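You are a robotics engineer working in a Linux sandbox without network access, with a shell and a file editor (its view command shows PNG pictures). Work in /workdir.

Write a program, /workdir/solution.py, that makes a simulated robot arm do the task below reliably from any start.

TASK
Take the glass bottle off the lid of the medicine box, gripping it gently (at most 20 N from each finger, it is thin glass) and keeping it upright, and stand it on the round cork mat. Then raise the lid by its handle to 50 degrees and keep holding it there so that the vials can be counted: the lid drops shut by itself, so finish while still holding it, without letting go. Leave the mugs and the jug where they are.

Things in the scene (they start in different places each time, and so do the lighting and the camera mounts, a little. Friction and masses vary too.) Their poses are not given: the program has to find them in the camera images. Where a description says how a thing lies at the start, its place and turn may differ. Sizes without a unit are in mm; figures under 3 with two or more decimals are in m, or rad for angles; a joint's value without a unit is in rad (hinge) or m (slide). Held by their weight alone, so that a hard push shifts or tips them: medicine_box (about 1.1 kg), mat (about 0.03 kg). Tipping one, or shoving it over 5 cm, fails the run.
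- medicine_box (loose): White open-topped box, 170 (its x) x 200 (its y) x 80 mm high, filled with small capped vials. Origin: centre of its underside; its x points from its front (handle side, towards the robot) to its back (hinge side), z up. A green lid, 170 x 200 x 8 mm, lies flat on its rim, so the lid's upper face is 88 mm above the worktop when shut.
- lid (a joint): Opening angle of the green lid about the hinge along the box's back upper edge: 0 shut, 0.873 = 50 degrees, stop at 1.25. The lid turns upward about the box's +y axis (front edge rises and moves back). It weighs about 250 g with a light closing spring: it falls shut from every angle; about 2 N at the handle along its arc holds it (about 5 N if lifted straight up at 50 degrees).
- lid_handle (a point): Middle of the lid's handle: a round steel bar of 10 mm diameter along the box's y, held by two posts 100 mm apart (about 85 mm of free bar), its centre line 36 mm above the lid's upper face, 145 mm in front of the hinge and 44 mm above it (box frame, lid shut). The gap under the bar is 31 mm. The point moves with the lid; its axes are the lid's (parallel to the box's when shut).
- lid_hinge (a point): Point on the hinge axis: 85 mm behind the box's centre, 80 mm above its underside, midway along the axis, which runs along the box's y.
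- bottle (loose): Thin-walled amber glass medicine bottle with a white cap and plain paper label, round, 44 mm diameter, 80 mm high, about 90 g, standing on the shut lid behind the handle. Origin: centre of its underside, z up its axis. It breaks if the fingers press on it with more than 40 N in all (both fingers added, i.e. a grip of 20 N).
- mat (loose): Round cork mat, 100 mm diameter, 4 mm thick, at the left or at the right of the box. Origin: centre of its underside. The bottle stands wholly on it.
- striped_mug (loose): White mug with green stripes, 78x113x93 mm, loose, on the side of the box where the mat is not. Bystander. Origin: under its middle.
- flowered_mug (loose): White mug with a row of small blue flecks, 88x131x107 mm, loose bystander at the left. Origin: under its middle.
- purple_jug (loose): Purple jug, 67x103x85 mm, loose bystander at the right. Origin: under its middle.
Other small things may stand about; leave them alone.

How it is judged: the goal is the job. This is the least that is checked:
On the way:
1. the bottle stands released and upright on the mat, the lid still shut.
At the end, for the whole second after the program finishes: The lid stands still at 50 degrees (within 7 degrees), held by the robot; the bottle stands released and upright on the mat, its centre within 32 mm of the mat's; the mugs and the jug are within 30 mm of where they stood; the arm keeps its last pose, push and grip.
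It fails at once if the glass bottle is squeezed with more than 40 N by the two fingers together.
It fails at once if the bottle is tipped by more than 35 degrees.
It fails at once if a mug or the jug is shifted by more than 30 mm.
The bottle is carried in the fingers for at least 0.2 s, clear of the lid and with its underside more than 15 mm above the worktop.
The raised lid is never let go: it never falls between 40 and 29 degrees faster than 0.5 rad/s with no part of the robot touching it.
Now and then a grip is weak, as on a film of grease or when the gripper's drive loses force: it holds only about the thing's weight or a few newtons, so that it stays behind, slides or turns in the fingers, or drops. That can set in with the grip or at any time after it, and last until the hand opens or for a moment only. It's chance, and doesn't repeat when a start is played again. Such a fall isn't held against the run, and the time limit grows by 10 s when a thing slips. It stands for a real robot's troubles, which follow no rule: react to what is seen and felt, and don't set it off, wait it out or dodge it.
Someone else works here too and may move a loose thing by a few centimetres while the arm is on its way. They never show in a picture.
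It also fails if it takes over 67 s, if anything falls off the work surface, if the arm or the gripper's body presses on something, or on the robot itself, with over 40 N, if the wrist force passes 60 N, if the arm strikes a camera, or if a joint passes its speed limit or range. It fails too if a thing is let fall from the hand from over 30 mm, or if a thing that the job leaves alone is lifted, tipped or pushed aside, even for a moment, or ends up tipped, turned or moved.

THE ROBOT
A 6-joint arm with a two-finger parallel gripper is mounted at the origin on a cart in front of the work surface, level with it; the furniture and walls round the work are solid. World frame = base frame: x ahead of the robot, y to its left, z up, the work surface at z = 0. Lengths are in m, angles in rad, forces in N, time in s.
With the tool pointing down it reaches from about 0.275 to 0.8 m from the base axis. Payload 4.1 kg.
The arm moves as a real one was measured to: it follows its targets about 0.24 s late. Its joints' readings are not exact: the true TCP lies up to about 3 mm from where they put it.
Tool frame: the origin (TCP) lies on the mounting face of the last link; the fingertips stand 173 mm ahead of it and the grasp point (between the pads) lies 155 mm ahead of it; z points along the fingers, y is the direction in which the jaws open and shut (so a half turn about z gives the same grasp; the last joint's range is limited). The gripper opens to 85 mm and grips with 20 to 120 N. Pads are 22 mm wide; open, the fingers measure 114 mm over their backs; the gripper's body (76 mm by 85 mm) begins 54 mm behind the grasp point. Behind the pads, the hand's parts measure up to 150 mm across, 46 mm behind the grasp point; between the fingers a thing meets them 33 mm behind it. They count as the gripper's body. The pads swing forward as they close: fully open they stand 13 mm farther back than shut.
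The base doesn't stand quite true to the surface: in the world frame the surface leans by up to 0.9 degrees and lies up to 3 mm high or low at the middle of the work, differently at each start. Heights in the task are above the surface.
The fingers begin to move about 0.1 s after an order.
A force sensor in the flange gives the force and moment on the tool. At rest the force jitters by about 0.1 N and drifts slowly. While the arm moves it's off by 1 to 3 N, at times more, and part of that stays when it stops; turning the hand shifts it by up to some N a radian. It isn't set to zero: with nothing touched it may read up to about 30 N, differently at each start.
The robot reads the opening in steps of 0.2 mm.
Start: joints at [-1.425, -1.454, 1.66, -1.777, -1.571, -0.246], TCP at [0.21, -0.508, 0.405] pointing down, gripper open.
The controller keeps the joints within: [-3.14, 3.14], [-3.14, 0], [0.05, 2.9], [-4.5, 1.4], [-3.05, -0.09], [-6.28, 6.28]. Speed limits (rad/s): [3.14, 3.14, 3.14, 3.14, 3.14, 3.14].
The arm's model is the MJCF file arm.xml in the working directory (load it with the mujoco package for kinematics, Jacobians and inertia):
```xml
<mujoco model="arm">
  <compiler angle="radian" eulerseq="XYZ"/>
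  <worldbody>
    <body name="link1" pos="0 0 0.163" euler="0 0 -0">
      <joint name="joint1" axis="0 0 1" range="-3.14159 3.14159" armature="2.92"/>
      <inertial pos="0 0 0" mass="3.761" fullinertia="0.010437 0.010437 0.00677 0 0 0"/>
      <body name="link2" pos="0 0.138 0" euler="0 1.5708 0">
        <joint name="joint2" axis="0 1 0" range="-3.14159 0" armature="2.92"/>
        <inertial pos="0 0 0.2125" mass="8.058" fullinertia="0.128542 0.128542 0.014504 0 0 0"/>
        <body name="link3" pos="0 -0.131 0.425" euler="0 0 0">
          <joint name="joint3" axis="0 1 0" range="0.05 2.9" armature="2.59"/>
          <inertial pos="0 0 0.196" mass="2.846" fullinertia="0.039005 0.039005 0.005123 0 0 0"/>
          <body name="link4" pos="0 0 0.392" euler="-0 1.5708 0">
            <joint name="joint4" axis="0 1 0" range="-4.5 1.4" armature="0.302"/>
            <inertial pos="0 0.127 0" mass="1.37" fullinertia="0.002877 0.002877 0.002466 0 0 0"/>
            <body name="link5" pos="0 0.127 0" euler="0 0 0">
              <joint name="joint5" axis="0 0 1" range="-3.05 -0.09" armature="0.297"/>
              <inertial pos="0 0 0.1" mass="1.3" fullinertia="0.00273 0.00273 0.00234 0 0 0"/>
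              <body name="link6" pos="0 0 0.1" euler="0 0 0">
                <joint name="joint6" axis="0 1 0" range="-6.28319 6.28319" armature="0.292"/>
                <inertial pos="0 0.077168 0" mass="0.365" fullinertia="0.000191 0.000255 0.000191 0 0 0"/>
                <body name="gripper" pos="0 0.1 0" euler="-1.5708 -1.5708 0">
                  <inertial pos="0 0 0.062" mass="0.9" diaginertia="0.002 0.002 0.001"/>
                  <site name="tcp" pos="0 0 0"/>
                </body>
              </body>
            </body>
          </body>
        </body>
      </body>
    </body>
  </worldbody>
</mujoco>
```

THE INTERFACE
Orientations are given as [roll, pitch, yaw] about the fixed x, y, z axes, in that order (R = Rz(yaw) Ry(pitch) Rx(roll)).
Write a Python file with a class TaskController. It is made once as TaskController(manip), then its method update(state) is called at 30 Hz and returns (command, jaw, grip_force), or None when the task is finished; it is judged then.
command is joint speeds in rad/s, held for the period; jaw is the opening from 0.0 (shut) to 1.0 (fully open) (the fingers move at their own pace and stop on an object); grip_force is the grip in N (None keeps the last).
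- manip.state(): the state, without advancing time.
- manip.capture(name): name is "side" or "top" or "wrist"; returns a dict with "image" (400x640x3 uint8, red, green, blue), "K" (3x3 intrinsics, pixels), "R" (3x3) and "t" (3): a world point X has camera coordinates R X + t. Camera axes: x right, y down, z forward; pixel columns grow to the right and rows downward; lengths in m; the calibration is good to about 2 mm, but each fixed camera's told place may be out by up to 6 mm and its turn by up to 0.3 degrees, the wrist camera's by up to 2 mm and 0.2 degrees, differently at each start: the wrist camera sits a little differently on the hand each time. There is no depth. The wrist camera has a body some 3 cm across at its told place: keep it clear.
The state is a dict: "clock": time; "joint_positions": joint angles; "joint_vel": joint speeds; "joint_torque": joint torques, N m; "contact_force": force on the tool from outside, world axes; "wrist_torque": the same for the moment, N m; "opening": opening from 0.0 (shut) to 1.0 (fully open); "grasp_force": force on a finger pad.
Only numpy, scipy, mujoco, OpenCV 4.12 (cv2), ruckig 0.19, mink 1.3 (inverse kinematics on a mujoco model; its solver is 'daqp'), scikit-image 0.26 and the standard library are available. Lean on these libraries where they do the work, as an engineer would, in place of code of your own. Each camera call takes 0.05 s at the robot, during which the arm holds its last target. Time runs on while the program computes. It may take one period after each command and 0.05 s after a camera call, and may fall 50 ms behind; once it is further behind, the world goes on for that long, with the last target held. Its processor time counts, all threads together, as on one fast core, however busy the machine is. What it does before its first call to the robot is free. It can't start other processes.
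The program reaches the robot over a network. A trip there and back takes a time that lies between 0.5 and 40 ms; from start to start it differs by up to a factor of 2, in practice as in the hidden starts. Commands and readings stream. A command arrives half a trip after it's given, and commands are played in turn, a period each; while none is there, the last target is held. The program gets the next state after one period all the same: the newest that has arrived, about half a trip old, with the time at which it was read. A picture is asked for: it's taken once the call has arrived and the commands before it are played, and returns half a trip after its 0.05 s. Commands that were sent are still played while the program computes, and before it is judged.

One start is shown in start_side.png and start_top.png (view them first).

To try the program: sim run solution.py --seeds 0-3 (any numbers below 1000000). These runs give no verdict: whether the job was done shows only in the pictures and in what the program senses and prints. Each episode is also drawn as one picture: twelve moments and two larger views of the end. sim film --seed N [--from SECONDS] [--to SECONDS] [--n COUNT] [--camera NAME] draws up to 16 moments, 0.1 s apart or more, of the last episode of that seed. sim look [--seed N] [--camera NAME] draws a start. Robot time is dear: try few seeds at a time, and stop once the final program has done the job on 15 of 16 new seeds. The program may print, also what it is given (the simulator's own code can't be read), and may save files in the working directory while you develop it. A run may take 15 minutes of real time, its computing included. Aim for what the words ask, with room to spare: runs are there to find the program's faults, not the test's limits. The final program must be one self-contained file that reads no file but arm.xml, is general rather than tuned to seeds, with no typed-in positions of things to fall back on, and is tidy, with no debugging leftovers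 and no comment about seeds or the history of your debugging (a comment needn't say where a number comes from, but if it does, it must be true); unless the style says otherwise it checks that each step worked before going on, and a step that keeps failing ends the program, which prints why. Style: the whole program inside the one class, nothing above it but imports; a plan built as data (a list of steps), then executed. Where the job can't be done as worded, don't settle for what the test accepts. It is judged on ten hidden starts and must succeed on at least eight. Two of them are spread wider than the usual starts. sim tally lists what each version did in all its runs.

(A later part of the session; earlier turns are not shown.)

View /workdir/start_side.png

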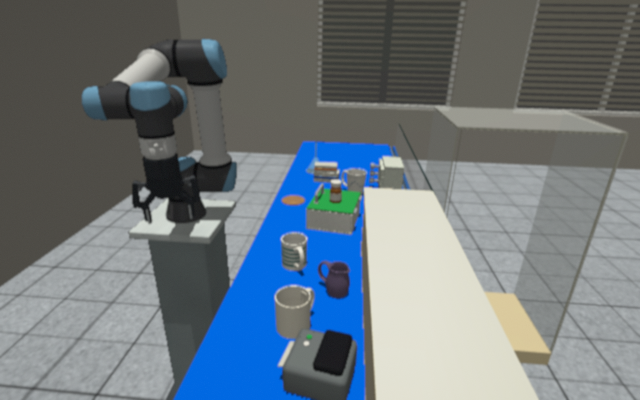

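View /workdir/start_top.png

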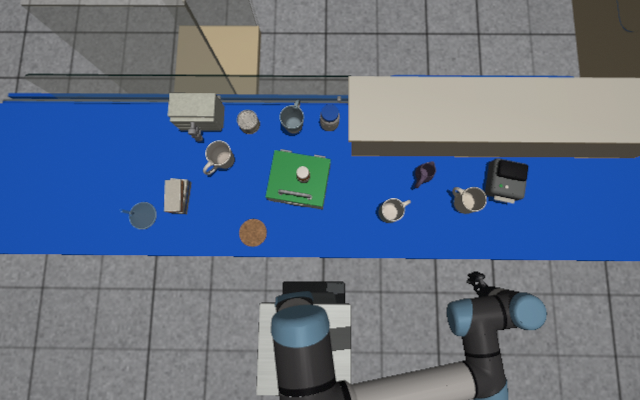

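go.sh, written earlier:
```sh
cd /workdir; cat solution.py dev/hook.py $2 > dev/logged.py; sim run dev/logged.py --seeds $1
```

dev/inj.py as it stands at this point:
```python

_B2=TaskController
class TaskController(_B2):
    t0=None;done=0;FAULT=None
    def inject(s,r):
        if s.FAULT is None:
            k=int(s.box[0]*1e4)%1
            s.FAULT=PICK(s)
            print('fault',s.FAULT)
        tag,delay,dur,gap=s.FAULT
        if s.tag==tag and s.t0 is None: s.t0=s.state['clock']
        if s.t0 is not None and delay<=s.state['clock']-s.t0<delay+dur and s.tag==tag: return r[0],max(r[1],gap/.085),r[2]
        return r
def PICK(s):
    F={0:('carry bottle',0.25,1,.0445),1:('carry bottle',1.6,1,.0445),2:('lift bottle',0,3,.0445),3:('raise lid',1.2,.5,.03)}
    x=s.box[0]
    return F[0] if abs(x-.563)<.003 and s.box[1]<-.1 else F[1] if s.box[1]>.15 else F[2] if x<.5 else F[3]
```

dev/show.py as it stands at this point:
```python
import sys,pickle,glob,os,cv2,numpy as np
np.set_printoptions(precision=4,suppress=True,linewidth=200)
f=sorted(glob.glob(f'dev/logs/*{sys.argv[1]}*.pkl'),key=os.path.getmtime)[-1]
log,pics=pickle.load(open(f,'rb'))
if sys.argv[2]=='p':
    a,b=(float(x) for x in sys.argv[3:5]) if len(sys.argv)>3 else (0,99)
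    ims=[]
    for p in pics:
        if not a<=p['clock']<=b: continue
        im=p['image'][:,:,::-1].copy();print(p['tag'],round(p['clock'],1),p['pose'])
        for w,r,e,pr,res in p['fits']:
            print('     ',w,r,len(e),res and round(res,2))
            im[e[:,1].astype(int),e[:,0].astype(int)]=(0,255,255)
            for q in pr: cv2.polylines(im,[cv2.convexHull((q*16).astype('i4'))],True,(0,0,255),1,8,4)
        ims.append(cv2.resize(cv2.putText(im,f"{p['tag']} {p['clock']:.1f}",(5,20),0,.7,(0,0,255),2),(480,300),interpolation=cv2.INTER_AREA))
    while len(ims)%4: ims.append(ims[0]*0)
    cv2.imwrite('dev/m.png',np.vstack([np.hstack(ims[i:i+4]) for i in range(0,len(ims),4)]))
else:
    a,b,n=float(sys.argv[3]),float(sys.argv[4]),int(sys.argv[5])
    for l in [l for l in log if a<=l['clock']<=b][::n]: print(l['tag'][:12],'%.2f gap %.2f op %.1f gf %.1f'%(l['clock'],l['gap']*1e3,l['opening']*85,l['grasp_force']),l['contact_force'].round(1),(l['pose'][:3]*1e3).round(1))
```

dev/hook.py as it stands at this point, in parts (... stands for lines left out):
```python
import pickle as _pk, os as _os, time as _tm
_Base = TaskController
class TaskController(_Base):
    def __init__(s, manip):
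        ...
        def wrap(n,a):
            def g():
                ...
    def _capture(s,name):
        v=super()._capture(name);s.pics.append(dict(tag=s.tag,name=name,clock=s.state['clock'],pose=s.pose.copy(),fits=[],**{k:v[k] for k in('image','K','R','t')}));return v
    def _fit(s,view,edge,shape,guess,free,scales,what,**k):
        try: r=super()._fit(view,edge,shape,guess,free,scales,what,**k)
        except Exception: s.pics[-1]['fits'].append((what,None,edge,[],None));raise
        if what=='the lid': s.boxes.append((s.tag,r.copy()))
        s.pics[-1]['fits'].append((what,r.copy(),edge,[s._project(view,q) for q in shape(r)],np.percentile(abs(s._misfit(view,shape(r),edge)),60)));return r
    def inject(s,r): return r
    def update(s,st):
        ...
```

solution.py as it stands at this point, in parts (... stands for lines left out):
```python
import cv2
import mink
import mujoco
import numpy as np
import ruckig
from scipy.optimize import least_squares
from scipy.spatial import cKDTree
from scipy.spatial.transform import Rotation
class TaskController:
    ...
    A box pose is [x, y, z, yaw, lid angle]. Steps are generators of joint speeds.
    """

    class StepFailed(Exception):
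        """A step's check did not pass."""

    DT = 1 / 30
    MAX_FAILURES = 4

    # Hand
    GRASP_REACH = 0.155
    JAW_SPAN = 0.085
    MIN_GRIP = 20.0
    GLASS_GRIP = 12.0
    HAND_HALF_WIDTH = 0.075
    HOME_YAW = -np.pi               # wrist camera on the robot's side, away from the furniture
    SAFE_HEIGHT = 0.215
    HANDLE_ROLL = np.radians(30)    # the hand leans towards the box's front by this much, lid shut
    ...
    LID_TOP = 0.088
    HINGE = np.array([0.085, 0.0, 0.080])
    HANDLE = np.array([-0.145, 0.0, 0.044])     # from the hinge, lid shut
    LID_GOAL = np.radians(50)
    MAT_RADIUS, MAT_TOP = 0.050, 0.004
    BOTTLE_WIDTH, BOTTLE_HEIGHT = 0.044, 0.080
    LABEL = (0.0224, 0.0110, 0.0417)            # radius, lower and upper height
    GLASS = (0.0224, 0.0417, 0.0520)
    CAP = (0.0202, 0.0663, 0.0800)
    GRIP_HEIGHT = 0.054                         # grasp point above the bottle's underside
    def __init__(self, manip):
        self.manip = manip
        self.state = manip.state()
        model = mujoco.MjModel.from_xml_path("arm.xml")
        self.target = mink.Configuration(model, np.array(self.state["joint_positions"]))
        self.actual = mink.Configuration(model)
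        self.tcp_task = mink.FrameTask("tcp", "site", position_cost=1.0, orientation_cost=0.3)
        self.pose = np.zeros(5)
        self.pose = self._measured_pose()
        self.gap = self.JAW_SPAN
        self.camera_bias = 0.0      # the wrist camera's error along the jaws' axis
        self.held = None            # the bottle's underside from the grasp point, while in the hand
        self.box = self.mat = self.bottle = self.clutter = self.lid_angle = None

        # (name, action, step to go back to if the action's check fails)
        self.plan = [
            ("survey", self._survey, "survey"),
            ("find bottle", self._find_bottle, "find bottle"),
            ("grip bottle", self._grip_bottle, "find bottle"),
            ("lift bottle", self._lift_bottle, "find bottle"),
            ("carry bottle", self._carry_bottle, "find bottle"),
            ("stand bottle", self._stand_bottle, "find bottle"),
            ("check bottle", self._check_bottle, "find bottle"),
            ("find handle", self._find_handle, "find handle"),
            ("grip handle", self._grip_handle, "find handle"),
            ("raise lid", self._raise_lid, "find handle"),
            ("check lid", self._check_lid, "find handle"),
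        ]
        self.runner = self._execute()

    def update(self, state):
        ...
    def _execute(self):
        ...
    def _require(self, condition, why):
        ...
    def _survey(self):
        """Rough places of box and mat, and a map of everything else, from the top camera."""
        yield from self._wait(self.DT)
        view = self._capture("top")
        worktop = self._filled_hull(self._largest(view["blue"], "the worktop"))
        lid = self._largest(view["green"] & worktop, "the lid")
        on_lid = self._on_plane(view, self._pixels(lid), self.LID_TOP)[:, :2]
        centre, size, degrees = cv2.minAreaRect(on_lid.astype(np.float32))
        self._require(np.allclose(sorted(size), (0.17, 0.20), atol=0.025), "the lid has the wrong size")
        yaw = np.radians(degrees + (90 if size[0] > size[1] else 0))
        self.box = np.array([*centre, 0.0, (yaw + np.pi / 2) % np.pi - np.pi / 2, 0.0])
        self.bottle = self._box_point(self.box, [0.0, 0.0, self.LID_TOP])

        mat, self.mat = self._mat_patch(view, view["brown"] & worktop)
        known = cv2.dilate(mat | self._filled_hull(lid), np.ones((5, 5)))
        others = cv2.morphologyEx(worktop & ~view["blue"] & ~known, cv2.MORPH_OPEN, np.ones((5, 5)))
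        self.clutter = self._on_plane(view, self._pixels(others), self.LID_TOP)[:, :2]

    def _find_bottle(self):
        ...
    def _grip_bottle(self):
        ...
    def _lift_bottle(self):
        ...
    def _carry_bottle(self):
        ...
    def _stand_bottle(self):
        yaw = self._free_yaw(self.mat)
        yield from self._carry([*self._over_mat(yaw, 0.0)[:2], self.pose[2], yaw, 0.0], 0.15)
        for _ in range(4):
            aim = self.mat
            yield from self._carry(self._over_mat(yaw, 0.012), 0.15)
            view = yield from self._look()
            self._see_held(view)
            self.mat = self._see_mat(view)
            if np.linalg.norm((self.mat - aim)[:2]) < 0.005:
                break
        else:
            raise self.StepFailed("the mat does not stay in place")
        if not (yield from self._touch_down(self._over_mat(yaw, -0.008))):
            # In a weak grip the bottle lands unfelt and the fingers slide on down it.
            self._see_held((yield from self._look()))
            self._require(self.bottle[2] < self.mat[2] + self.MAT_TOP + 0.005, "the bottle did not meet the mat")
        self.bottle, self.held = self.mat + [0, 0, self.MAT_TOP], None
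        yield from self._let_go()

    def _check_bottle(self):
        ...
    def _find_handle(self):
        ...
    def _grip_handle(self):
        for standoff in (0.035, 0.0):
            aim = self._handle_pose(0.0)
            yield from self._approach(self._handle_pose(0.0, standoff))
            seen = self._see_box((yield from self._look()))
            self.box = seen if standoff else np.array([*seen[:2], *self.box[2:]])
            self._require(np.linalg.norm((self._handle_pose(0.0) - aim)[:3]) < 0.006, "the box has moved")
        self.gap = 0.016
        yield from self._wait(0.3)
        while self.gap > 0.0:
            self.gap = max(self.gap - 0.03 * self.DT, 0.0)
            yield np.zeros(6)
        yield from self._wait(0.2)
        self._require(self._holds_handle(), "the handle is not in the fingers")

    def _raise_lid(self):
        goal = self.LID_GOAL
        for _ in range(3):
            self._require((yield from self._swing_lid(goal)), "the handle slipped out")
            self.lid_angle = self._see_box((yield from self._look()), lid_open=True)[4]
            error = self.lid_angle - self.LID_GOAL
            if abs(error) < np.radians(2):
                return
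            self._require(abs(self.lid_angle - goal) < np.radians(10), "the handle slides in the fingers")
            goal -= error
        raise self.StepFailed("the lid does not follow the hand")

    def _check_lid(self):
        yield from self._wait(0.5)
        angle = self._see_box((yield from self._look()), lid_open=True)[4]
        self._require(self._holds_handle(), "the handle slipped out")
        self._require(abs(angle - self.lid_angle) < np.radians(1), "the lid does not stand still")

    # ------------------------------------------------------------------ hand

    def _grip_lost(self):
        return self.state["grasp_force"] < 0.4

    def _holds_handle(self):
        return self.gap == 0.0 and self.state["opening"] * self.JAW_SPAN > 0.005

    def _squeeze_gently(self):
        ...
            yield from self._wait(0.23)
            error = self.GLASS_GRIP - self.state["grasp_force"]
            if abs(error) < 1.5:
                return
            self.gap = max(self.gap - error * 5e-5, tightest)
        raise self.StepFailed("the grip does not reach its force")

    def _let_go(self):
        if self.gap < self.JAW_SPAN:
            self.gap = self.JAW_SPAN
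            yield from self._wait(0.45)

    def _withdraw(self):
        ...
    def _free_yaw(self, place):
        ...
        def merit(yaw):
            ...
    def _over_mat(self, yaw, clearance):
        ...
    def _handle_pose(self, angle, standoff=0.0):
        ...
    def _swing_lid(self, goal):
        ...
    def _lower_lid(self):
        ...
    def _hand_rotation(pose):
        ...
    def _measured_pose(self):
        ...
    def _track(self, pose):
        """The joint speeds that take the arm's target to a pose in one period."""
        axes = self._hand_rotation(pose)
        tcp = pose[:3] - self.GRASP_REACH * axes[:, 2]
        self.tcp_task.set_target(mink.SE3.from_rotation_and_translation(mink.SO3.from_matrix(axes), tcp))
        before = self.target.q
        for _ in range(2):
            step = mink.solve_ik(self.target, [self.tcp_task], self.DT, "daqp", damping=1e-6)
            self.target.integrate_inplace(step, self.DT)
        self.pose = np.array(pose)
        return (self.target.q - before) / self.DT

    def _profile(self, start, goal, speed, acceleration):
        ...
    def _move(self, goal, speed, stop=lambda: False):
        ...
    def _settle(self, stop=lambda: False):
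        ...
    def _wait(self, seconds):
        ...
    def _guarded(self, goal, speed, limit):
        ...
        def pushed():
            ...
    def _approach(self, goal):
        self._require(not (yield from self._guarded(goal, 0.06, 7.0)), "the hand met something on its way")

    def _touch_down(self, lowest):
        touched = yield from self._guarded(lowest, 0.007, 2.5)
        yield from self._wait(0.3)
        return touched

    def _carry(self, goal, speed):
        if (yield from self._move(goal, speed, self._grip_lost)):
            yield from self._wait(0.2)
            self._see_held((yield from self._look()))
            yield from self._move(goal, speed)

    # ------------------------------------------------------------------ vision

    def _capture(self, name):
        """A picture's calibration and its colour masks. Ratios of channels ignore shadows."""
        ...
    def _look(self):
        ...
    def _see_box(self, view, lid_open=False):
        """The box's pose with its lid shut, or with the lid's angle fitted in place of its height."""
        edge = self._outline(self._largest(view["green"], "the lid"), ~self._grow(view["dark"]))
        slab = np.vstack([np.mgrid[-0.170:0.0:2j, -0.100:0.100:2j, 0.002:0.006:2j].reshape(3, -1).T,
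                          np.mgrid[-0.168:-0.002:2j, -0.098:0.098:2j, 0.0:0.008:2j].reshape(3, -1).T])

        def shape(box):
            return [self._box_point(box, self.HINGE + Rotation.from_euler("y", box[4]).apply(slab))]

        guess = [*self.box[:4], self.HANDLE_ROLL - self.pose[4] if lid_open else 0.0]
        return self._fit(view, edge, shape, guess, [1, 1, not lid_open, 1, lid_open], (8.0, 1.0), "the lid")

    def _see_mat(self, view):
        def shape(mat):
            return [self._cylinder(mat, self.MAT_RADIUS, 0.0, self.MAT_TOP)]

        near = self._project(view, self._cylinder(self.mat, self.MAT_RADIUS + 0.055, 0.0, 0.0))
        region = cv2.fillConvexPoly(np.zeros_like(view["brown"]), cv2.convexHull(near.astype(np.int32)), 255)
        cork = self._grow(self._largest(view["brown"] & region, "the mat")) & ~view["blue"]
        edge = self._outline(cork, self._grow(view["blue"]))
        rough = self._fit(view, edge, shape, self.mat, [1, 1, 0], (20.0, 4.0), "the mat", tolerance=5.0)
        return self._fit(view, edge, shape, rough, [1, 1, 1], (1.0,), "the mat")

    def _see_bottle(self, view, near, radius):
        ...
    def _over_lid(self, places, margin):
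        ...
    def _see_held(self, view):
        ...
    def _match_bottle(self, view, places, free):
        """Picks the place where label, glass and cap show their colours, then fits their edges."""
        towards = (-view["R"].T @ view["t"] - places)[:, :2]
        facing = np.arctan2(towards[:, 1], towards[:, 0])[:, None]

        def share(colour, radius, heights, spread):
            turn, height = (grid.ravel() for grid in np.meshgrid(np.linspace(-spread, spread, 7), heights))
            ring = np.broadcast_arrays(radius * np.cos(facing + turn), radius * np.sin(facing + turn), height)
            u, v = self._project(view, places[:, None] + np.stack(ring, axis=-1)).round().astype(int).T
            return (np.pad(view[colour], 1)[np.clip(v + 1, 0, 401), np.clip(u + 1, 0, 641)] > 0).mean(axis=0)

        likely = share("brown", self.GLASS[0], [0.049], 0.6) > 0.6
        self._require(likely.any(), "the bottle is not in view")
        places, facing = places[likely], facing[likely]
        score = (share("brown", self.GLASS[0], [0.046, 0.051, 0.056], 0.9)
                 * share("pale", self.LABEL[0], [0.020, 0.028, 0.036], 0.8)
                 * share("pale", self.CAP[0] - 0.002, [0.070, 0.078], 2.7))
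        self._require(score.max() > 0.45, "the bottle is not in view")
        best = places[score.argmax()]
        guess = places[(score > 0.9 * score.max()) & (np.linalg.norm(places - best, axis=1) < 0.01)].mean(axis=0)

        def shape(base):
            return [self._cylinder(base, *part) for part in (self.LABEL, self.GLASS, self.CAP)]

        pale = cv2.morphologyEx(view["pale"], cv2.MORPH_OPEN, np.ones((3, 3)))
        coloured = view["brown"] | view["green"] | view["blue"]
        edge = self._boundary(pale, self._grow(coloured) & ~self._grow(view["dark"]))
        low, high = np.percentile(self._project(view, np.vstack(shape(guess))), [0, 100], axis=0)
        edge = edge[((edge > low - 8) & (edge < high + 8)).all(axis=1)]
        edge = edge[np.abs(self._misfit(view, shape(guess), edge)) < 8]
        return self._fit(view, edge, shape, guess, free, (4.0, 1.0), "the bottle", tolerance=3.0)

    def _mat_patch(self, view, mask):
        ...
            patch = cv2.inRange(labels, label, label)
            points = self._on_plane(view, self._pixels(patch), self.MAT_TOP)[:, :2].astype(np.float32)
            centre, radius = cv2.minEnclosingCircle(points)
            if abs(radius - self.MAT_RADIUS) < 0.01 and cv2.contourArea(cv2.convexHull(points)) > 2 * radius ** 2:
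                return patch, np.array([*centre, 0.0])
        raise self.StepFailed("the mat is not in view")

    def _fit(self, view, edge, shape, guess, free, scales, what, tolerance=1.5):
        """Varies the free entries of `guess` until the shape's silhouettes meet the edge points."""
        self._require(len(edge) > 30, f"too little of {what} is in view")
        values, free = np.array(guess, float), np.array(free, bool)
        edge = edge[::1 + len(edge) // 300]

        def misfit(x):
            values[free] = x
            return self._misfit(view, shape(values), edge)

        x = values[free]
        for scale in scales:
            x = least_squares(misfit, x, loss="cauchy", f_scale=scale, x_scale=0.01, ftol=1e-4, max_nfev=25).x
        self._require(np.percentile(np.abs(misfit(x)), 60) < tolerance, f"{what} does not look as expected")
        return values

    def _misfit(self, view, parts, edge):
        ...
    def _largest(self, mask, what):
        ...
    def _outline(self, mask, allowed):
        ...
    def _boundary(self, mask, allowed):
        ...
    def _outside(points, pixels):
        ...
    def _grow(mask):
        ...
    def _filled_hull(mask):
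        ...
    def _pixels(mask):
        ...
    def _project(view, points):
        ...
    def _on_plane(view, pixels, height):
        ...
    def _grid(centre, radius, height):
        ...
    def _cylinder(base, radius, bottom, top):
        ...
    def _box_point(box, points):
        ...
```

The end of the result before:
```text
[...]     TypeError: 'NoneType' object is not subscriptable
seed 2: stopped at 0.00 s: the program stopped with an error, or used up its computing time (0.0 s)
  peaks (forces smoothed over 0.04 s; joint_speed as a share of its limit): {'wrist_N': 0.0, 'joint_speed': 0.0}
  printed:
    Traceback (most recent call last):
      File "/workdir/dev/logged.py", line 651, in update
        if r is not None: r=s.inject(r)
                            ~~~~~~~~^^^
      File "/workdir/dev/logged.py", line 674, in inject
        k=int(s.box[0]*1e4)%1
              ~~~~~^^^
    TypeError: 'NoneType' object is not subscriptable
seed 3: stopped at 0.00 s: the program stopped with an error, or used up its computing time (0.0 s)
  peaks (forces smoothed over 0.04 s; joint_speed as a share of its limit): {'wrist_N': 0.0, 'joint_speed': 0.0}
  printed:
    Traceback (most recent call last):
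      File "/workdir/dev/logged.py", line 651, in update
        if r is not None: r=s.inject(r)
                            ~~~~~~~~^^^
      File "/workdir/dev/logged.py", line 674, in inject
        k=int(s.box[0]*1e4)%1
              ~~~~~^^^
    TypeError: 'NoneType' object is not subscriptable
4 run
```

```bash
cd /workdir; sed -i 's/self._over_mat(yaw, -0.008)/self._over_mat(yaw, -0.011)/; s/self._over_mat(yaw, 0.012)/self._over_mat(yaw, 0.010)/' solution.py; sed -i '/k=int/d; s/        if s.FAULT is None:/        if s.box is None: return r\n        if s.FAULT is None:/' dev/inj.py; sh dev/go.sh 0-3 dev/inj.py
```

```text
seed 0: ran (38.08 s)
  peaks (forces smoothed over 0.04 s; joint_speed as a share of its limit): {'wrist_N': 10.1, 'joint_speed': 0.58}
  printed:
    fault ('carry bottle', 0.25, 1, 0.0445)
    9.6 s: 'carry bottle' failed: the bottle slipped out
    Done: bottle on the mat, lid held at 50.2 degrees.
    side check: lid 51.5 deg box shift [1.5 0.5]
    LOG 9604_22307 max glass grip 12.0 bias -0.7 box [ 0.562 -0.118  0.005 -0.306  0.   ] mat [ 0.441 -0.324  0.002] off [ 0.4 -0.1  4. ]
    survey@0.0 find_bottle@0.0 grip_bottle@2.8 lift_bottle@7.8 carry_bottle@8.6 find_bottle@9.6 grip_bottle@11.6 lift_bottle@16.4 carry_bottle@17.2 stand_bottle@19.7 check_bottle@24.4 find_handle@25.8 grip_handle@28.6 raise_lid@32.5 check_lid@36.1
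seed 1: ran (41.22 s)
  peaks (forces smoothed over 0.04 s; joint_speed as a share of its limit): {'wrist_N': 1.85, 'joint_speed': 0.63}
  printed:
    fault ('carry bottle', 1.6, 1, 0.0445)
    11.7 s: 'carry bottle' failed: the bottle slipped out
    18.8 s: 'find bottle' failed: no upright bottle is in view
    25.8 s: 'find bottle' failed: no upright bottle is in view
    32.8 s: 'find bottle' failed: no upright bottle is in view
    39.8 s: 'find bottle' failed: no upright bottle is in view
    Giving up: 'find bottle' keeps failing.
    side check: lid 0.4 deg box shift None
    LOG 9546_22309 max glass grip 11.4 bias -2.7 box [0.502 0.176 0.    0.572 0.   ] mat [ 0.366 -0.266  0.   ] off [ 83.3 270.4 149.8]
seed 2: ran (39.11 s)
  peaks (forces smoothed over 0.04 s; joint_speed as a share of its limit): {'wrist_N': 7.09, 'joint_speed': 0.64}; upsets: ['mat was moved 19 mm at 18.6 s']
  printed:
    fault ('lift bottle', 0, 3, 0.0445)
    9.1 s: 'lift bottle' failed: the grip on the bottle is weak
    Done: bottle on the mat, lid held at 49.8 degrees.
    side check: lid 51.2 deg box shift [1.5 0.6]
    LOG 9662_22306 max glass grip 11.7 bias -1.0 box [0.492 0.066 0.002 0.047 0.   ] mat [0.551 0.328 0.004] off [ 0.7 -1.2  4. ]
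    survey@0.0 find_bottle@0.0 grip_bottle@2.9 lift_bottle@7.8 find_bottle@9.1 grip_bottle@11.1 lift_bottle@15.7 carry_bottle@16.5 stand_bottle@19.4 check_bottle@24.5 find_handle@25.8 grip_handle@29.6 raise_lid@33.6 check_lid@37.1
seed 3: ran (30.11 s)
  peaks (forces smoothed over 0.04 s; joint_speed as a share of its limit): {'wrist_N': 1.29, 'joint_speed': 0.66}; upsets: ['mat was moved 25 mm at 1.1 s']
  printed:
    fault ('raise lid', 1.2, 0.5, 0.03)
    7.8 s: 'grip bottle' failed: the grip does not reach its force
    14.8 s: 'grip bottle' failed: the grip does not reach its force
    21.8 s: 'grip bottle' failed: the grip does not reach its force
    28.7 s: 'grip bottle' failed: the grip does not reach its force
    Giving up: 'grip bottle' keeps failing.
    side check: lid -1.7 deg box shift None
    LOG 9564_22294 max glass grip 9.0 bias 0.0 box [ 0.611  0.017  0.001 -0.065  0.   ] mat [ 0.54  -0.265  0.   ] off [ 75.1 279.7  89.1]
seed 0 drawn, picture: /workdir/pics/film_23_0.png
seed 1 drawn, picture: /workdir/pics/film_23_1.png
seed 2 drawn, picture: /workdir/pics/film_23_2.png
seed 3 drawn, picture: /workdir/pics/film_23_3.png
4 run
```

```bash
cd /workdir; python dev/show.py 9564 l 5.9 8 2; sim film --seed 1 --from 10.3 --to 12.5 --n 16
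```

View /workdir/pics/film_23_1.png

```text
grip bottle 5.92 gap 52.00 op 77.3 gf 0.0 [ 6.  -2.5  0.4] [615.1  17.5 144.1]
grip bottle 5.98 gap 52.00 op 68.3 gf 0.0 [ 6.  -2.3  0.6] [615.1  17.5 144.1]
grip bottle 6.05 gap 50.67 op 58.8 gf 0.0 [ 6.  -2.5  0.5] [615.1  17.5 144.1]
grip bottle 6.12 gap 49.33 op 52.2 gf 0.0 [ 5.9 -2.5  0.5] [615.1  17.5 144.1]
grip bottle 6.18 gap 48.00 op 50.7 gf 0.0 [ 6.1 -2.4  0.6] [615.1  17.5 144.1]
grip bottle 6.25 gap 46.67 op 49.4 gf 0.0 [ 5.9 -2.7  0.6] [615.1  17.5 144.1]
grip bottle 6.32 gap 45.33 op 48.0 gf 0.0 [ 6.  -2.4  0.5] [615.1  17.5 144.1]
grip bottle 6.38 gap 44.00 op 46.7 gf 0.0 [ 6.1 -2.5  0.6] [615.1  17.5 144.1]
grip bottle 6.45 gap 43.90 op 45.4 gf 0.0 [ 5.9 -2.4  0.7] [615.1  17.5 144.1]
grip bottle 6.52 gap 43.80 op 44.0 gf 0.1 [ 5.8 -2.6  0.8] [615.1  17.5 144.1]
grip bottle 6.58 gap 43.70 op 43.9 gf 1.0 [ 5.9 -2.2  0.9] [615.1  17.5 144.1]
grip bottle 6.65 gap 43.65 op 43.9 gf 1.6 [ 5.9 -2.3  1.1] [615.1  17.5 144.1]
grip bottle 6.72 gap 43.65 op 43.7 gf 2.4 [ 5.6 -2.2  1.1] [615.1  17.5 144.1]
grip bottle 6.78 gap 43.65 op 43.7 gf 2.8 [ 5.8 -2.4  1.4] [615.1  17.5 144.1]
grip bottle 6.85 gap 43.65 op 43.7 gf 2.8 [ 5.7 -2.3  1.2] [615.1  17.5 144.1]
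grip bottle 6.92 gap 43.19 op 43.7 gf 2.8 [ 5.9 -2.3  1.1] [615.1  17.5 144.1]
grip bottle 6.98 gap 43.19 op 43.7 gf 2.8 [ 5.7 -2.   1.3] [615.1  17.5 144.1]
grip bottle 7.05 gap 43.19 op 43.4 gf 7.4 [ 5.6 -2.2  1.9] [615.1  17.5 144.1]
grip bottle 7.12 gap 43.05 op 43.4 gf 7.4 [ 5.5 -2.2  1.7] [615.1  17.5 144.1]
grip bottle 7.18 gap 43.05 op 43.4 gf 7.4 [ 5.7 -2.2  1.6] [615.1  17.5 144.1]
grip bottle 7.25 gap 43.05 op 43.2 gf 8.9 [ 5.7 -2.4  1.8] [615.1  17.5 144.1]
grip bottle 7.32 gap 43.05 op 43.2 gf 9.0 [ 5.3 -2.3  1.7] [615.1  17.5 144.1]
grip bottle 7.38 gap 43.05 op 43.2 gf 9.0 [ 5.3 -2.3  1.9] [615.1  17.5 144.1]
grip bottle 7.45 gap 43.05 op 43.2 gf 9.0 [ 5.5 -2.3  2. ] [615.1  17.5 144.1]
grip bottle 7.52 gap 43.05 op 43.2 gf 9.0 [ 5.4 -2.4  1.8] [615.1  17.5 144.1]
grip bottle 7.58 gap 43.05 op 43.2 gf 9.0 [ 5.5 -2.5  1.8] [615.1  17.5 144.1]
grip bottle 7.65 gap 43.05 op 43.2 gf 9.0 [ 5.5 -2.5  1.9] [615.1  17.5 144.1]
grip bottle 7.72 gap 43.05 op 43.2 gf 9.0 [ 5.2 -2.6  1.8] [615.1  17.5 144.1]
grip bottle 7.78 gap 43.05 op 43.2 gf 9.0 [ 5.6 -2.5  1.8] [615.1  17.5 144.1]
find bottle 7.85 gap 85.00 op 43.2 gf 9.0 [ 5.5 -2.4  1.8] [615.1  17.5 144.1]
find bottle 7.92 gap 85.00 op 43.2 gf 9.0 [ 5.3 -2.5  1.8] [615.1  17.5 144.1]
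find bottle 7.98 gap 85.00 op 51.5 gf 0.0 [ 5.7 -2.4  0.7] [615.1  17.5 144.1]
picture: /workdir/pics/part_0_1.png
```

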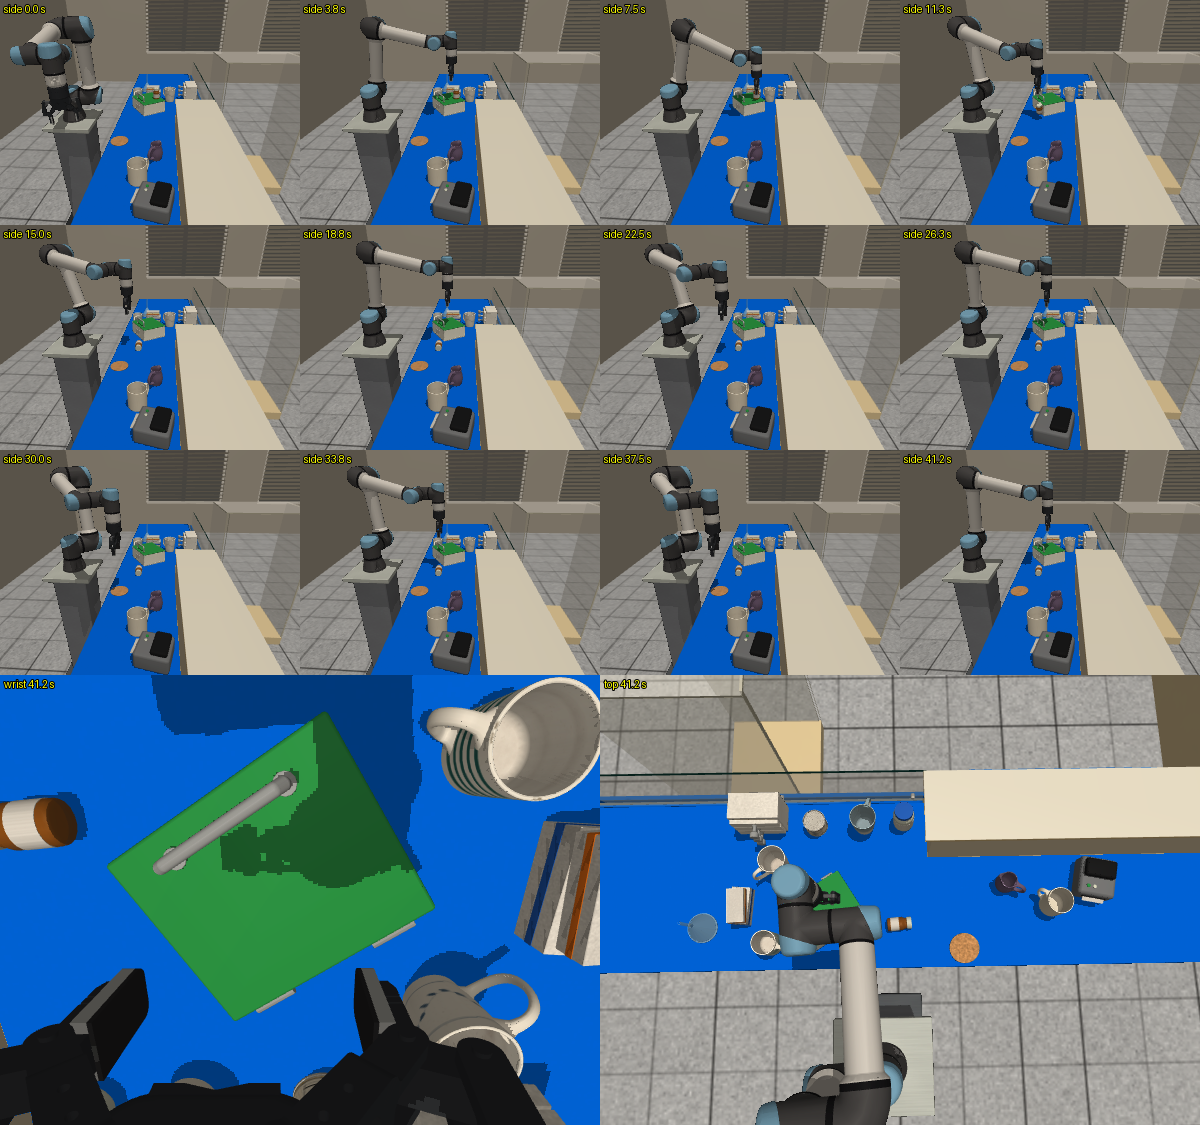

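```bash
cd /workdir; python - <<'E'
s=open('solution.py').read()
def between(a,b,new):
    global s
    i=s.index(a);j=s.index(b,i);s=s[:i]+new+s[j:]
between("    def _grip_lost","    def _let_go",'''    def _opening(self):
        return self.state["opening"] * self.JAW_SPAN

    def _grip_lost(self):
        return self.state["grasp_force"] < 1.0

    def _holds_handle(self):
        return self.gap == 0.0 and self._opening() > 0.005

    def _close_to(self, gap, speed):
        while self.gap > gap:
            self.gap = max(self.gap - speed * self.DT, gap)
            yield np.zeros(6)
        yield from self._wait(0.23)

    def _squeeze_gently(self):
        """The weakest grip on offer is the glass's limit, so the force is set by the jaws' gap."""
        yield from self._close_to(self.BOTTLE_WIDTH + 0.010, 0.12)
        yield from self._close_to(self.BOTTLE_WIDTH + 0.0008, 0.025)
        while self.state["grasp_force"] < self.GLASS_GRIP - 2.0:
            self._require(self.gap > self.BOTTLE_WIDTH - 0.003, "the fingers feel no bottle")
            # An order far ahead of stalled fingers would crush the glass once they move again.
            self._require(self.gap > self._opening() - 0.0008, "the fingers stall without gripping")
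            self.gap -= 1.2e-4 * (self.GLASS_GRIP - self.state["grasp_force"]) * self.DT
            yield np.zeros(6)

''')
between("        self.gap = 0.016\n","        self._require(self._holds_handle(), \"the handle is not",'''        yield from self._close_to(0.016, 0.12)
        yield from self._close_to(0.0, 0.03)
''')
open('solution.py','w').write(s)
E
sed -i 's/^def PICK.*/def PICK(s):\n    return ("raise lid",1.2,.5,.03)/' dev/inj.py; sh dev/go.sh 3 dev/inj.py; sh dev/go.sh 10-15
```

```text
seed 3: ran (34.52 s)
  peaks (forces smoothed over 0.04 s; joint_speed as a share of its limit): {'wrist_N': 9.75, 'joint_speed': 0.66}; upsets: ['mat was moved 25 mm at 1.1 s']
  printed:
    fault ('raise lid', 1.2, 0.5, 0.03)
    Done: bottle on the mat, lid held at 48.2 degrees.
    side check: lid 47.6 deg box shift [23.7 -0.9]
    LOG 9564_22392 max glass grip 11.0 bias -1.3 box [ 0.608  0.019  0.004 -0.064  0.   ] mat [ 0.531 -0.24  -0.001] off [ 1.3 -0.2  4. ]
seed 3 drawn, picture: /workdir/pics/film_24_3.png
1 run
seed 10: ran (30.98 s)
  peaks (forces smoothed over 0.04 s; joint_speed as a share of its limit): {'wrist_N': 11.79, 'joint_speed': 0.65}
  printed:
    Done: bottle on the mat, lid held at 51.1 degrees.
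    side check: lid 55.3 deg box shift [-0.3  1. ]
    LOG 9439_22433 max glass grip 11.3 bias -2.5 box [ 0.573  0.004  0.002 -0.438  0.   ] mat [ 0.395 -0.204  0.002] off [0.7 0.2 4. ]
seed 11: ran (31.53 s)
  peaks (forces smoothed over 0.04 s; joint_speed as a share of its limit): {'wrist_N': 10.54, 'joint_speed': 0.59}
  printed:
    Done: bottle on the mat, lid held at 48.9 degrees.
    side check: lid 50.7 deg box shift [ 2.7 -0.1]
    LOG 9425_22431 max glass grip 11.2 bias -0.6 box [ 0.502 -0.097 -0.002 -0.197  0.   ] mat [ 0.449 -0.372 -0.002] off [0.8 0.6 4. ]
seed 12: ran (31.55 s)
  peaks (forces smoothed over 0.04 s; joint_speed as a share of its limit): {'wrist_N': 10.56, 'joint_speed': 0.65}
  printed:
    Done: bottle on the mat, lid held at 49.2 degrees.
    side check: lid 49.2 deg box shift [3.2 0.1]
    LOG 9303_22430 max glass grip 11.3 bias -1.1 box [ 0.54  -0.003  0.005 -0.097  0.   ] mat [ 0.504 -0.249  0.005] off [0.5 0.4 4. ]
seed 13: ran (31.02 s)
  peaks (forces smoothed over 0.04 s; joint_speed as a share of its limit): {'wrist_N': 12.26, 'joint_speed': 0.65}; upsets: ['mat was moved 32 mm at 4.2 s']
  printed:
    Done: bottle on the mat, lid held at 50.8 degrees.
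    side check: lid 50.0 deg box shift [0.  0.7]
    LOG 9686_22435 max glass grip 11.3 bias -0.3 box [ 0.616  0.105  0.002 -0.029  0.   ] mat [0.427 0.191 0.004] off [0.4 0.3 4. ]
seed 14: ran (32.29 s)
  peaks (forces smoothed over 0.04 s; joint_speed as a share of its limit): {'wrist_N': 8.0, 'joint_speed': 0.58}
  printed:
    Done: bottle on the mat, lid held at 48.1 degrees.
    side check: lid 49.5 deg box shift [3.1 1.3]
    LOG 9525_22470 max glass grip 11.3 bias -0.8 box [ 0.516 -0.131  0.001  0.386  0.   ] mat [ 0.539 -0.327  0.003] off [ 0.1 -0.1  4. ]
seed 15: ran (31.04 s)
  peaks (forces smoothed over 0.04 s; joint_speed as a share of its limit): {'wrist_N': 13.23, 'joint_speed': 0.65}
  printed:
    Done: bottle on the mat, lid held at 50.1 degrees.
    side check: lid 49.5 deg box shift [ 1.5 -0.1]
    LOG 9616_22470 max glass grip 11.6 bias -3.2 box [ 0.532  0.118  0.002 -0.361  0.   ] mat [0.389 0.209 0.002] off [0.3 0.1 4. ]
seed 10 drawn, picture: /workdir/pics/film_30_10.png
seed 11 drawn, picture: /workdir/pics/film_30_11.png
seed 12 drawn, picture: /workdir/pics/film_30_12.png
seed 13 drawn, picture: /workdir/pics/film_30_13.png
seed 14 drawn, picture: /workdir/pics/film_30_14.png
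seed 15 drawn, picture: /workdir/pics/film_30_15.png
6 run
```

```bash
cd /workdir; python - <<'E'
s=open('solution.py').read()
def between(a,b,new):
    global s
    i=s.index(a);j=s.index(b,i);s=s[:i]+new+s[j:]
between("    def _raise_lid","    def _check_lid",'''    def _raise_lid(self):
        """In stages, since a handle sliding in the fingers shows only in the pictures."""
        for goal in self.LID_GOAL * np.array([0.3, 0.6, 0.8, 1.0]):
            yield from self._raise_lid_to(goal)
        error = self.lid_angle - self.LID_GOAL
        if abs(error) > np.radians(1.5):
            yield from self._raise_lid_to(self.LID_GOAL - error)

    def _raise_lid_to(self, goal):
        self._require((yield from self._swing_lid(goal)), "the handle slipped out")
        seen = self._see_box((yield from self._look()), lid_open=True)
        self.lid_angle = seen[4]
        self._require(abs(self.lid_angle - goal) < np.radians(4), "the handle slides in the fingers")
        self._require(np.linalg.norm((seen - self.box)[:2]) < 0.010, "the box is being dragged")

''')
s=s.replace('''"the lid does not stand still")
''','''"the lid does not stand still")
        self._require(abs(angle - self.LID_GOAL) < np.radians(3), "the lid stands at the wrong angle")
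''')
open('solution.py','w').write(s)
E
cat > dev/stress.py <<'E'
import pickle,glob,cv2,numpy as np,sys,os,mujoco,itertools
sys.path.insert(0,'.')
from solution import TaskController as T
np.set_printoptions(precision=3,suppress=True,linewidth=200)
rng=np.random.default_rng(0)
class M:
    def capture(s,n): return {k:s.p[k] for k in('image','K','R','t')}
    def state(s): return dict(joint_positions=np.array([-1.425,-1.454,1.66,-1.777,-1.571,-0.246]))
n=dict(box=[0,0],mat=[0,0],bottle=[0,0],ghost=[0,0])
for f in sorted(glob.glob('dev/logs/*'),key=os.path.getmtime)[-12:]:
    log,pics=pickle.load(open(f,'rb'));s=T(M());s.manip.p=pics[0];list(s._survey())
    for p in pics[1:]:
        if p['name']!='wrist':continue
        s.manip.p=p;s.pose=p['pose'].copy();v=s._capture('wrist');F={w:x for w,x,*_ in p['fits'] if x is not None}
        for k in range(2):
            a=rng.uniform(0,7);d=.045*np.array([np.cos(a),np.sin(a),0])
            def tr(k,fn,ref):
                n[k][1]+=1
                try: e=np.abs(fn()-ref)[:2].max()
                except T.StepFailed as x: e=str(x)
                if isinstance(e,str) or e>.004: n[k][0]+=1;print(f,p['tag'],p['pose'][2].round(3),k,e)
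            if 'the lid' in F and p['tag']!='raise lid' and p['tag']!='check lid':
                s.box=F['the lid']+[*d,rng.uniform(-.25,.25),0];tr('box',lambda:s._see_box(v),F['the lid']);s.box=F['the lid']
            if 'the mat' in F:
                s.mat=F['the mat']+d;tr('mat',lambda:s._see_mat(v),F['the mat']);s.mat=F['the mat']
        if 'handle' in p['tag']:
            n['ghost'][1]+=1
            try: print('ghost',f,s._see_bottle(v,p['pose'],.16),s.mat);n['ghost'][0]+=1
            except T.StepFailed: pass
print(n)
worst=dict(v=0,err=0,lo=np.ones(6)*9,hi=-np.ones(6)*9,self=9)
for bx,by,yaw in itertools.product((.44,.7),(-.2,0,.25),(-.8,0,.8)):
  for mat in ((.33,.15),(.33,-.15),(.6,-.5),(.6,.45)):
    s=T(M());s.box=np.array([bx,by,0,yaw,0]);Y=s.HOME_YAW+rng.choice([-1.57,0,1.57]);b=s._box_point(s.box,[.05,0,0])
    W=[([bx,by,.235,s.HOME_YAW,0],.35),([*b[:2],.142,s.HOME_YAW,0],.2),([bx,by,.2,s.HOME_YAW,0],.2),([*mat,.2,Y,0],.22),([*mat,.055,Y,0],.15),([*mat,.215,Y,0],.25),(s._handle_pose(0,.1),.3),(s._handle_pose(0),.06)]+[(s._handle_pose(a),.06) for a in(.3,.6,.93)]
    for i,(g,sp) in enumerate(W):
        for v in s._move(g,sp):
            q=s.target.q;worst['v']=max(worst['v'],abs(v).max());worst['lo']=np.minimum(worst['lo'],q);worst['hi']=np.maximum(worst['hi'],q)
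        s.state=dict(joint_positions=s.target.q);e=np.linalg.norm((s._measured_pose()-g)[:3])
        X=s.target.data.xpos;A,B=X[2],X[2]+s.target.data.xmat[2].reshape(3,3)[:,2]*.425
        for P in (X[5],X[6],X[7]):
            t=np.clip((P-A)@(B-A)/.425**2,0,1);worst['self']=min(worst['self'],np.linalg.norm(P-A-t*(B-A)))
        if e>1e-3: print('IK',bx,by,yaw,i,round(e,4))
print(worst)
E
OMP_NUM_THREADS=1 python dev/stress.py
```

View /workdir/pics/film_30_10.png

```text
dev/logs/9604_22307.pkl stand bottle 0.07 mat the mat does not look as expected
dev/logs/9564_22392.pkl stand bottle 0.067 mat the mat does not look as expected
dev/logs/9303_22430.pkl stand bottle 0.074 mat the mat does not look as expected
dev/logs/9425_22431.pkl check bottle 0.131 mat the mat does not look as expected
dev/logs/9686_22435.pkl stand bottle 0.072 mat the mat does not look as expected
ghost dev/logs/9686_22435.pkl [0.425 0.19  0.008] [0.427 0.191 0.004]
dev/logs/9616_22470.pkl stand bottle 0.072 mat the mat does not look as expected
dev/logs/9616_22470.pkl check bottle 0.135 mat the mat does not look as expected
dev/logs/9616_22470.pkl check bottle 0.135 mat the mat does not look as expected
ghost dev/logs/9616_22470.pkl [0.387 0.21  0.006] [0.389 0.209 0.002]
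ghost dev/logs/9616_22470.pkl [0.387 0.209 0.006] [0.389 0.209 0.002]
ghost dev/logs/9616_22470.pkl [0.387 0.209 0.006] [0.389 0.209 0.002]
{'box': [0, 170], 'mat': [8, 60], 'bottle': [0, 0], 'ghost': [4, 30]}
IK 0.7 -0.2 0 10 0.0049
IK 0.7 -0.2 0 10 0.0049
IK 0.7 -0.2 0 10 0.0049
IK 0.7 -0.2 0 10 0.0049
IK 0.7 0.25 0 10 0.0144
IK 0.7 0.25 0 10 0.0144
IK 0.7 0.25 0 10 0.0144
IK 0.7 0.25 0 10 0.0144
IK 0.7 0.25 0.8 10 0.0086
IK 0.7 0.25 0.8 10 0.0086
IK 0.7 0.25 0.8 10 0.0086
IK 0.7 0.25 0.8 10 0.0086
{'v': np.float64(4.9267864924490095), 'err': 0, 'lo': array([-1.425, -2.46 ,  0.05 , -2.912, -2.094, -0.516]), 'hi': array([ 0.722, -0.431,  2.69 , -0.811, -1.047,  5.175]), 'self': np.float64(0.17097631595711393)}
```

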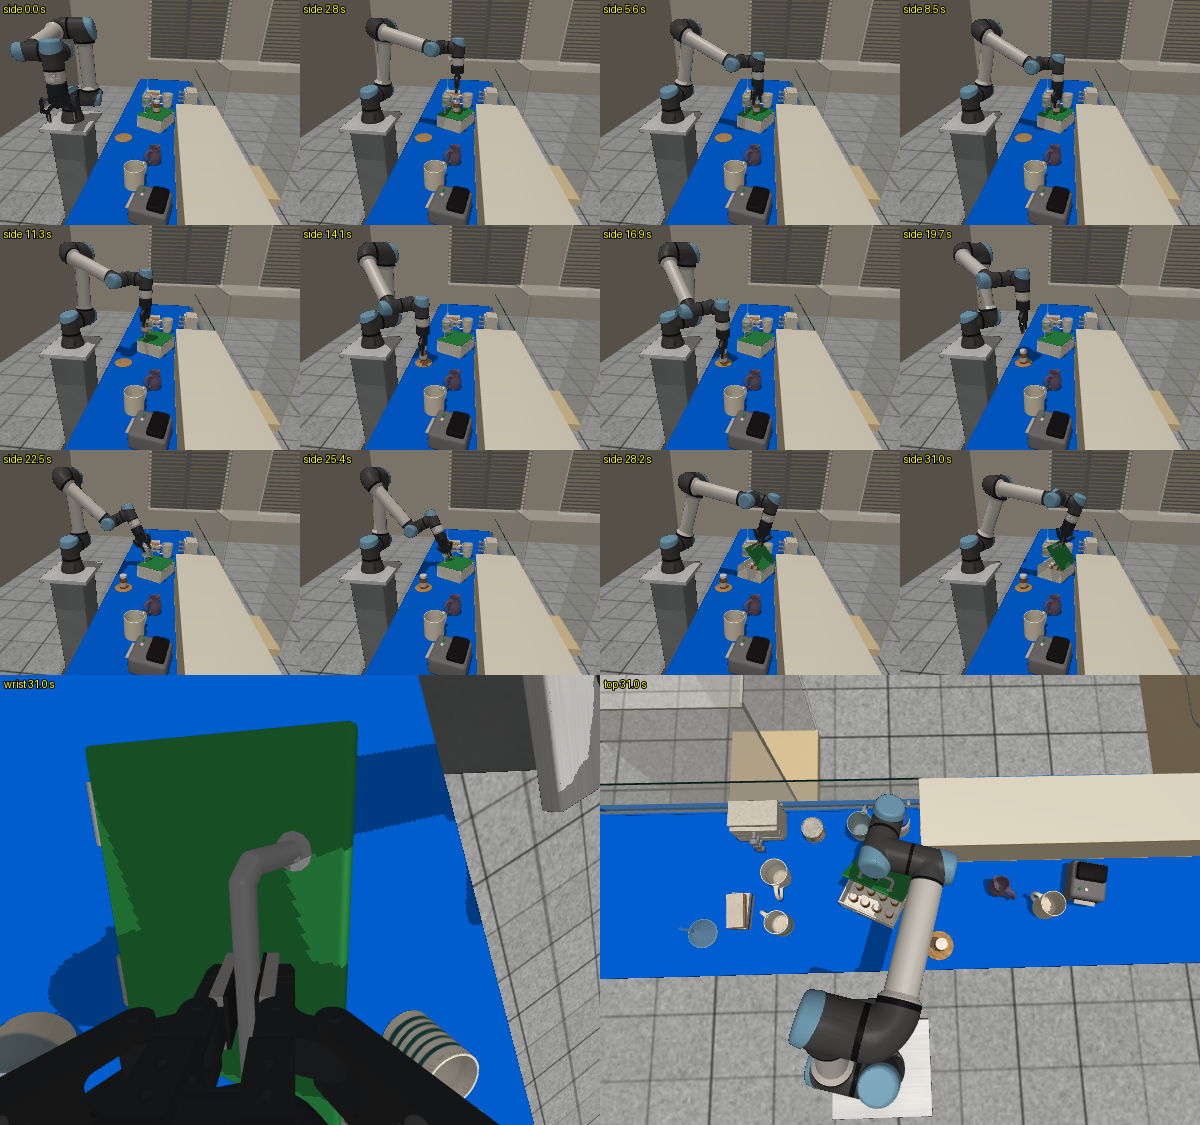

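```bash
cd /workdir; python - <<'E'
s=open('solution.py').read()
def rep(a,b):
    global s
    assert s.count(a)==1,a
    s=s.replace(a,b)
rep('''        rough = self._fit(view, edge, shape, self.mat, [1, 1, 0], (20.0, 4.0), "the mat", tolerance=5.0)
        return self._fit(view, edge, shape, rough, [1, 1, 1], (1.0,), "the mat")
''','''        on_mat = self._on_plane(view, self._pixels(cork), self.mat[2] + self.MAT_TOP)[:, :2]
        centre, _ = cv2.minEnclosingCircle(on_mat.astype(np.float32))
        rough = self._fit(view, edge, shape, [*centre, self.mat[2]], [1, 1, 0], "the mat", tolerance=5.0)
        return self._fit(view, edge, shape, rough, [1, 1, 1], "the mat")
''')
rep(', (8.0, 1.0), "the lid")',', "the lid")')
rep('(4.0, 1.0), "the bottle"','"the bottle"')
rep("free, scales, what, tol","free, what, tol")
rep("for scale in scales:","for scale in (5.0, 1.0):")
rep('''        self.pose = np.zeros(5)
''','''        # Each period takes two solver steps, so each may use half the speed.
        speeds = {model.joint(i).name: self.JOINT_SPEED / 2 for i in range(model.njnt)}
        self.limits = [mink.ConfigurationLimit(model), mink.VelocityLimit(model, speeds)]
''')
rep('"daqp", damping=1e-6)','"daqp", damping=1e-6, limits=self.limits)')
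rep('''    MAX_FAILURES = 4
''','''    MAX_FAILURES = 4
    JOINT_SPEED = 2.6
''')
rep('''                break
            yield np.zeros(6)
        return False
''','''                break
            yield self._track(self.pose)
        return False
''')
rep('''    def _carry(self, goal, speed):
        if (yield from self._move(goal, speed, self._grip_lost)):
            yield from self._wait(0.2)
''','''    def _carry(self, goal, speed):
        """A move that stops to look for the bottle if the fingers no longer feel it."""
        if (yield from self._move(goal, speed, self._grip_lost)):
            yield from self._wait(0.2)
''')
open('solution.py','w').write(s)
h=open('dev/hook.py').read().replace("free,scales,what","free,what");open('dev/hook.py','w').write(h)
h=open('dev/off.py').read().replace("a[3]","a[2]");open('dev/off.py','w').write(h)
E
sed -i 's/(.44,.7)/(.44,.67)/' dev/stress.py; OMP_NUM_THREADS=1 python dev/stress.py | grep -v ghost\ ; OMP_NUM_THREADS=1 python dev/off.py > dev/off.txt; grep -E '!!|RES' dev/off.txt | cut -c1-130 | sed 's/[0-9]*ms//g' | sort | uniq -c
python - <<'E'
s=open('/workdir/dev/inj.py').read()
s=s[:s.index('def PICK')]+'''def PICK(s):
    return ("raise lid",1.6,.5,.03) if s.box[0]>.6 else ("raise lid",3.0,.9,.07) if s.box[1]<-.1 else ("stand bottle",1.0,9,.0445)
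'''
open('/workdir/dev/inj.py','w').write(s)
E
sh dev/go.sh 0,3,5 dev/inj.py
```

```text
{'box': [0, 170], 'mat': [0, 60], 'bottle': [0, 0], 'ghost': [4, 30]}
{'v': np.float64(2.56094510715696), 'err': 0, 'lo': array([-1.425, -2.46 ,  0.24 , -2.912, -2.094, -0.516]), 'hi': array([ 0.722, -0.538,  2.69 , -0.87 , -1.047,  5.175]), 'self': np.float64(0.170976315957114)}
      1    carry bottle mat [ 0.3784 -0.2767  0.0034]  !! the bottle is not in view held None 
      1    carry bottle mat [ 0.4429 -0.3281 -0.0002]  !! the bottle is not in view held None 
      1    find bottle !! the lid does not look as expected box None  !! the bottle is not in view bottle None 
      1    find bottle !! the lid does not look as expected box None  !! the lid does not look as expected bottle None 
      1    find bottle box [ 0.3619 -0.029   0.1966  0.5671  0.    ]  !! the bottle is not in view bottle None 
      1    find bottle box [ 0.3645 -0.025   0.1929  0.5672  0.    ]  !! the bottle is not in view bottle None 
      1    find bottle box [ 0.4984  0.2001 -0.0474  2.1424  0.    ]  !! the bottle is not in view bottle None 
      1    find bottle box [ 0.5015  0.1792 -0.0003  0.5671  0.    ]  !! the bottle is not in view bottle None 
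      1    find bottle box [ 0.5015  0.1792 -0.0004  0.5669  0.    ]  !! the bottle is not in view bottle None 
      1    find bottle box [ 0.5015  0.1792 -0.0004  0.5671  0.    ]  !! the bottle is not in view bottle None 
      1    find bottle box [ 0.5058  0.232  -0.0477  2.1396  0.    ]  !! the bottle is not in view bottle None 
      1    find bottle box [ 0.5169  0.2329 -0.0476  2.1388  0.    ]  !! the bottle is not in view bottle None 
      1    find bottle box [ 0.6481  0.4107 -0.2182  0.5672  0.    ]  !! the bottle is not in view bottle None 
      1    find bottle box [ 0.7237  0.2055 -0.1958  0.5623  0.    ]  !! the bottle is not in view bottle None 
      1    find bottle box [0.5008 0.1779 0.0003 0.5701 0.    ]  !! the bottle is not in view bottle None 
      1    find bottle box [0.5008 0.1781 0.0002 0.5703 0.    ]  !! the bottle is not in view bottle None 
      1    find bottle box [0.5022 0.1763 0.0005 0.5714 0.    ]  !! the bottle is not in view bottle None 
      1    find bottle box [0.5022 0.1764 0.0004 0.5717 0.    ]  !! the bottle is not in view bottle None 
      1 RES ('the bottle', 3.0) [0.6893 1.077  1.8616 2.0972]
      1 RES ('the lid', None) [0.3721 0.6722 1.0178 1.0539]
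      1 RES ('the mat', 5.0) [0.3368 0.6215 0.884  0.8909]
      1 RES ('the mat', None) [0.2715 0.3345 0.3792 0.3848]
seed 0: ran (45.73 s)
  peaks (forces smoothed over 0.04 s; joint_speed as a share of its limit): {'wrist_N': 9.77, 'joint_speed': 0.58}
  printed:
    fault ('raise lid', 3.0, 0.9, 0.07)
    28.9 s: 'raise lid' failed: the lid does not look as expected
    Done: bottle on the mat, lid held at 50.3 degrees.
    side check: lid 51.5 deg box shift [1.  0.6]
    LOG 9604_22643 max glass grip 11.5 bias -0.7 box [ 0.564 -0.118  0.005 -0.309  0.   ] mat [ 0.441 -0.324  0.002] off [ 0.5 -0.1  4. ]
    survey@0.0 find_bottle@0.0 grip_bottle@2.8 lift_bottle@9.0 carry_bottle@9.8 stand_bottle@12.3 check_bottle@16.9 find_handle@18.2 grip_handle@21.1 raise_lid@25.3 find_handle@28.9 grip_handle@32.8 raise_lid@37.0 check_lid@43.7
seed 3: ran (47.39 s)
  peaks (forces smoothed over 0.04 s; joint_speed as a share of its limit): {'wrist_N': 21.94, 'joint_speed': 0.66}; upsets: ['mat was moved 25 mm at 1.1 s']
  printed:
    fault ('raise lid', 1.6, 0.5, 0.03)
    29.5 s: 'raise lid' failed: the handle slides in the fingers
    Done: bottle on the mat, lid held at 49.0 degrees.
    side check: lid 48.5 deg box shift [3.9 0.2]
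    LOG 9564_22642 max glass grip 10.9 bias -1.2 box [ 0.619  0.018  0.004 -0.068  0.   ] mat [ 0.531 -0.24  -0.001] off [ 1.2 -0.2  4. ]
    survey@0.0 find_bottle@0.0 grip_bottle@2.8 lift_bottle@8.8 carry_bottle@9.6 stand_bottle@12.4 check_bottle@17.5 find_handle@18.8 grip_handle@21.9 raise_lid@26.0 find_handle@29.5 grip_handle@34.5 raise_lid@38.6 check_lid@45.4
seed 5: ran (35.33 s)
  peaks (forces smoothed over 0.04 s; joint_speed as a share of its limit): {'wrist_N': 4.18, 'joint_speed': 0.65}
  printed:
    fault ('stand bottle', 1.0, 9, 0.0445)
    Done: bottle on the mat, lid held at 50.4 degrees.
    side check: lid 51.7 deg box shift [0.5 0.7]
    LOG 9570_22631 max glass grip 10.7 bias -0.7 box [ 0.528 -0.     0.001  0.034  0.   ] mat [0.391 0.237 0.003] off [1.1 0.6 4. ]
seed 0 drawn, picture: /workdir/pics/film_33_0.png
seed 3 drawn, picture: /workdir/pics/film_33_3.png
seed 5 drawn, picture: /workdir/pics/film_33_5.png
3 run
```

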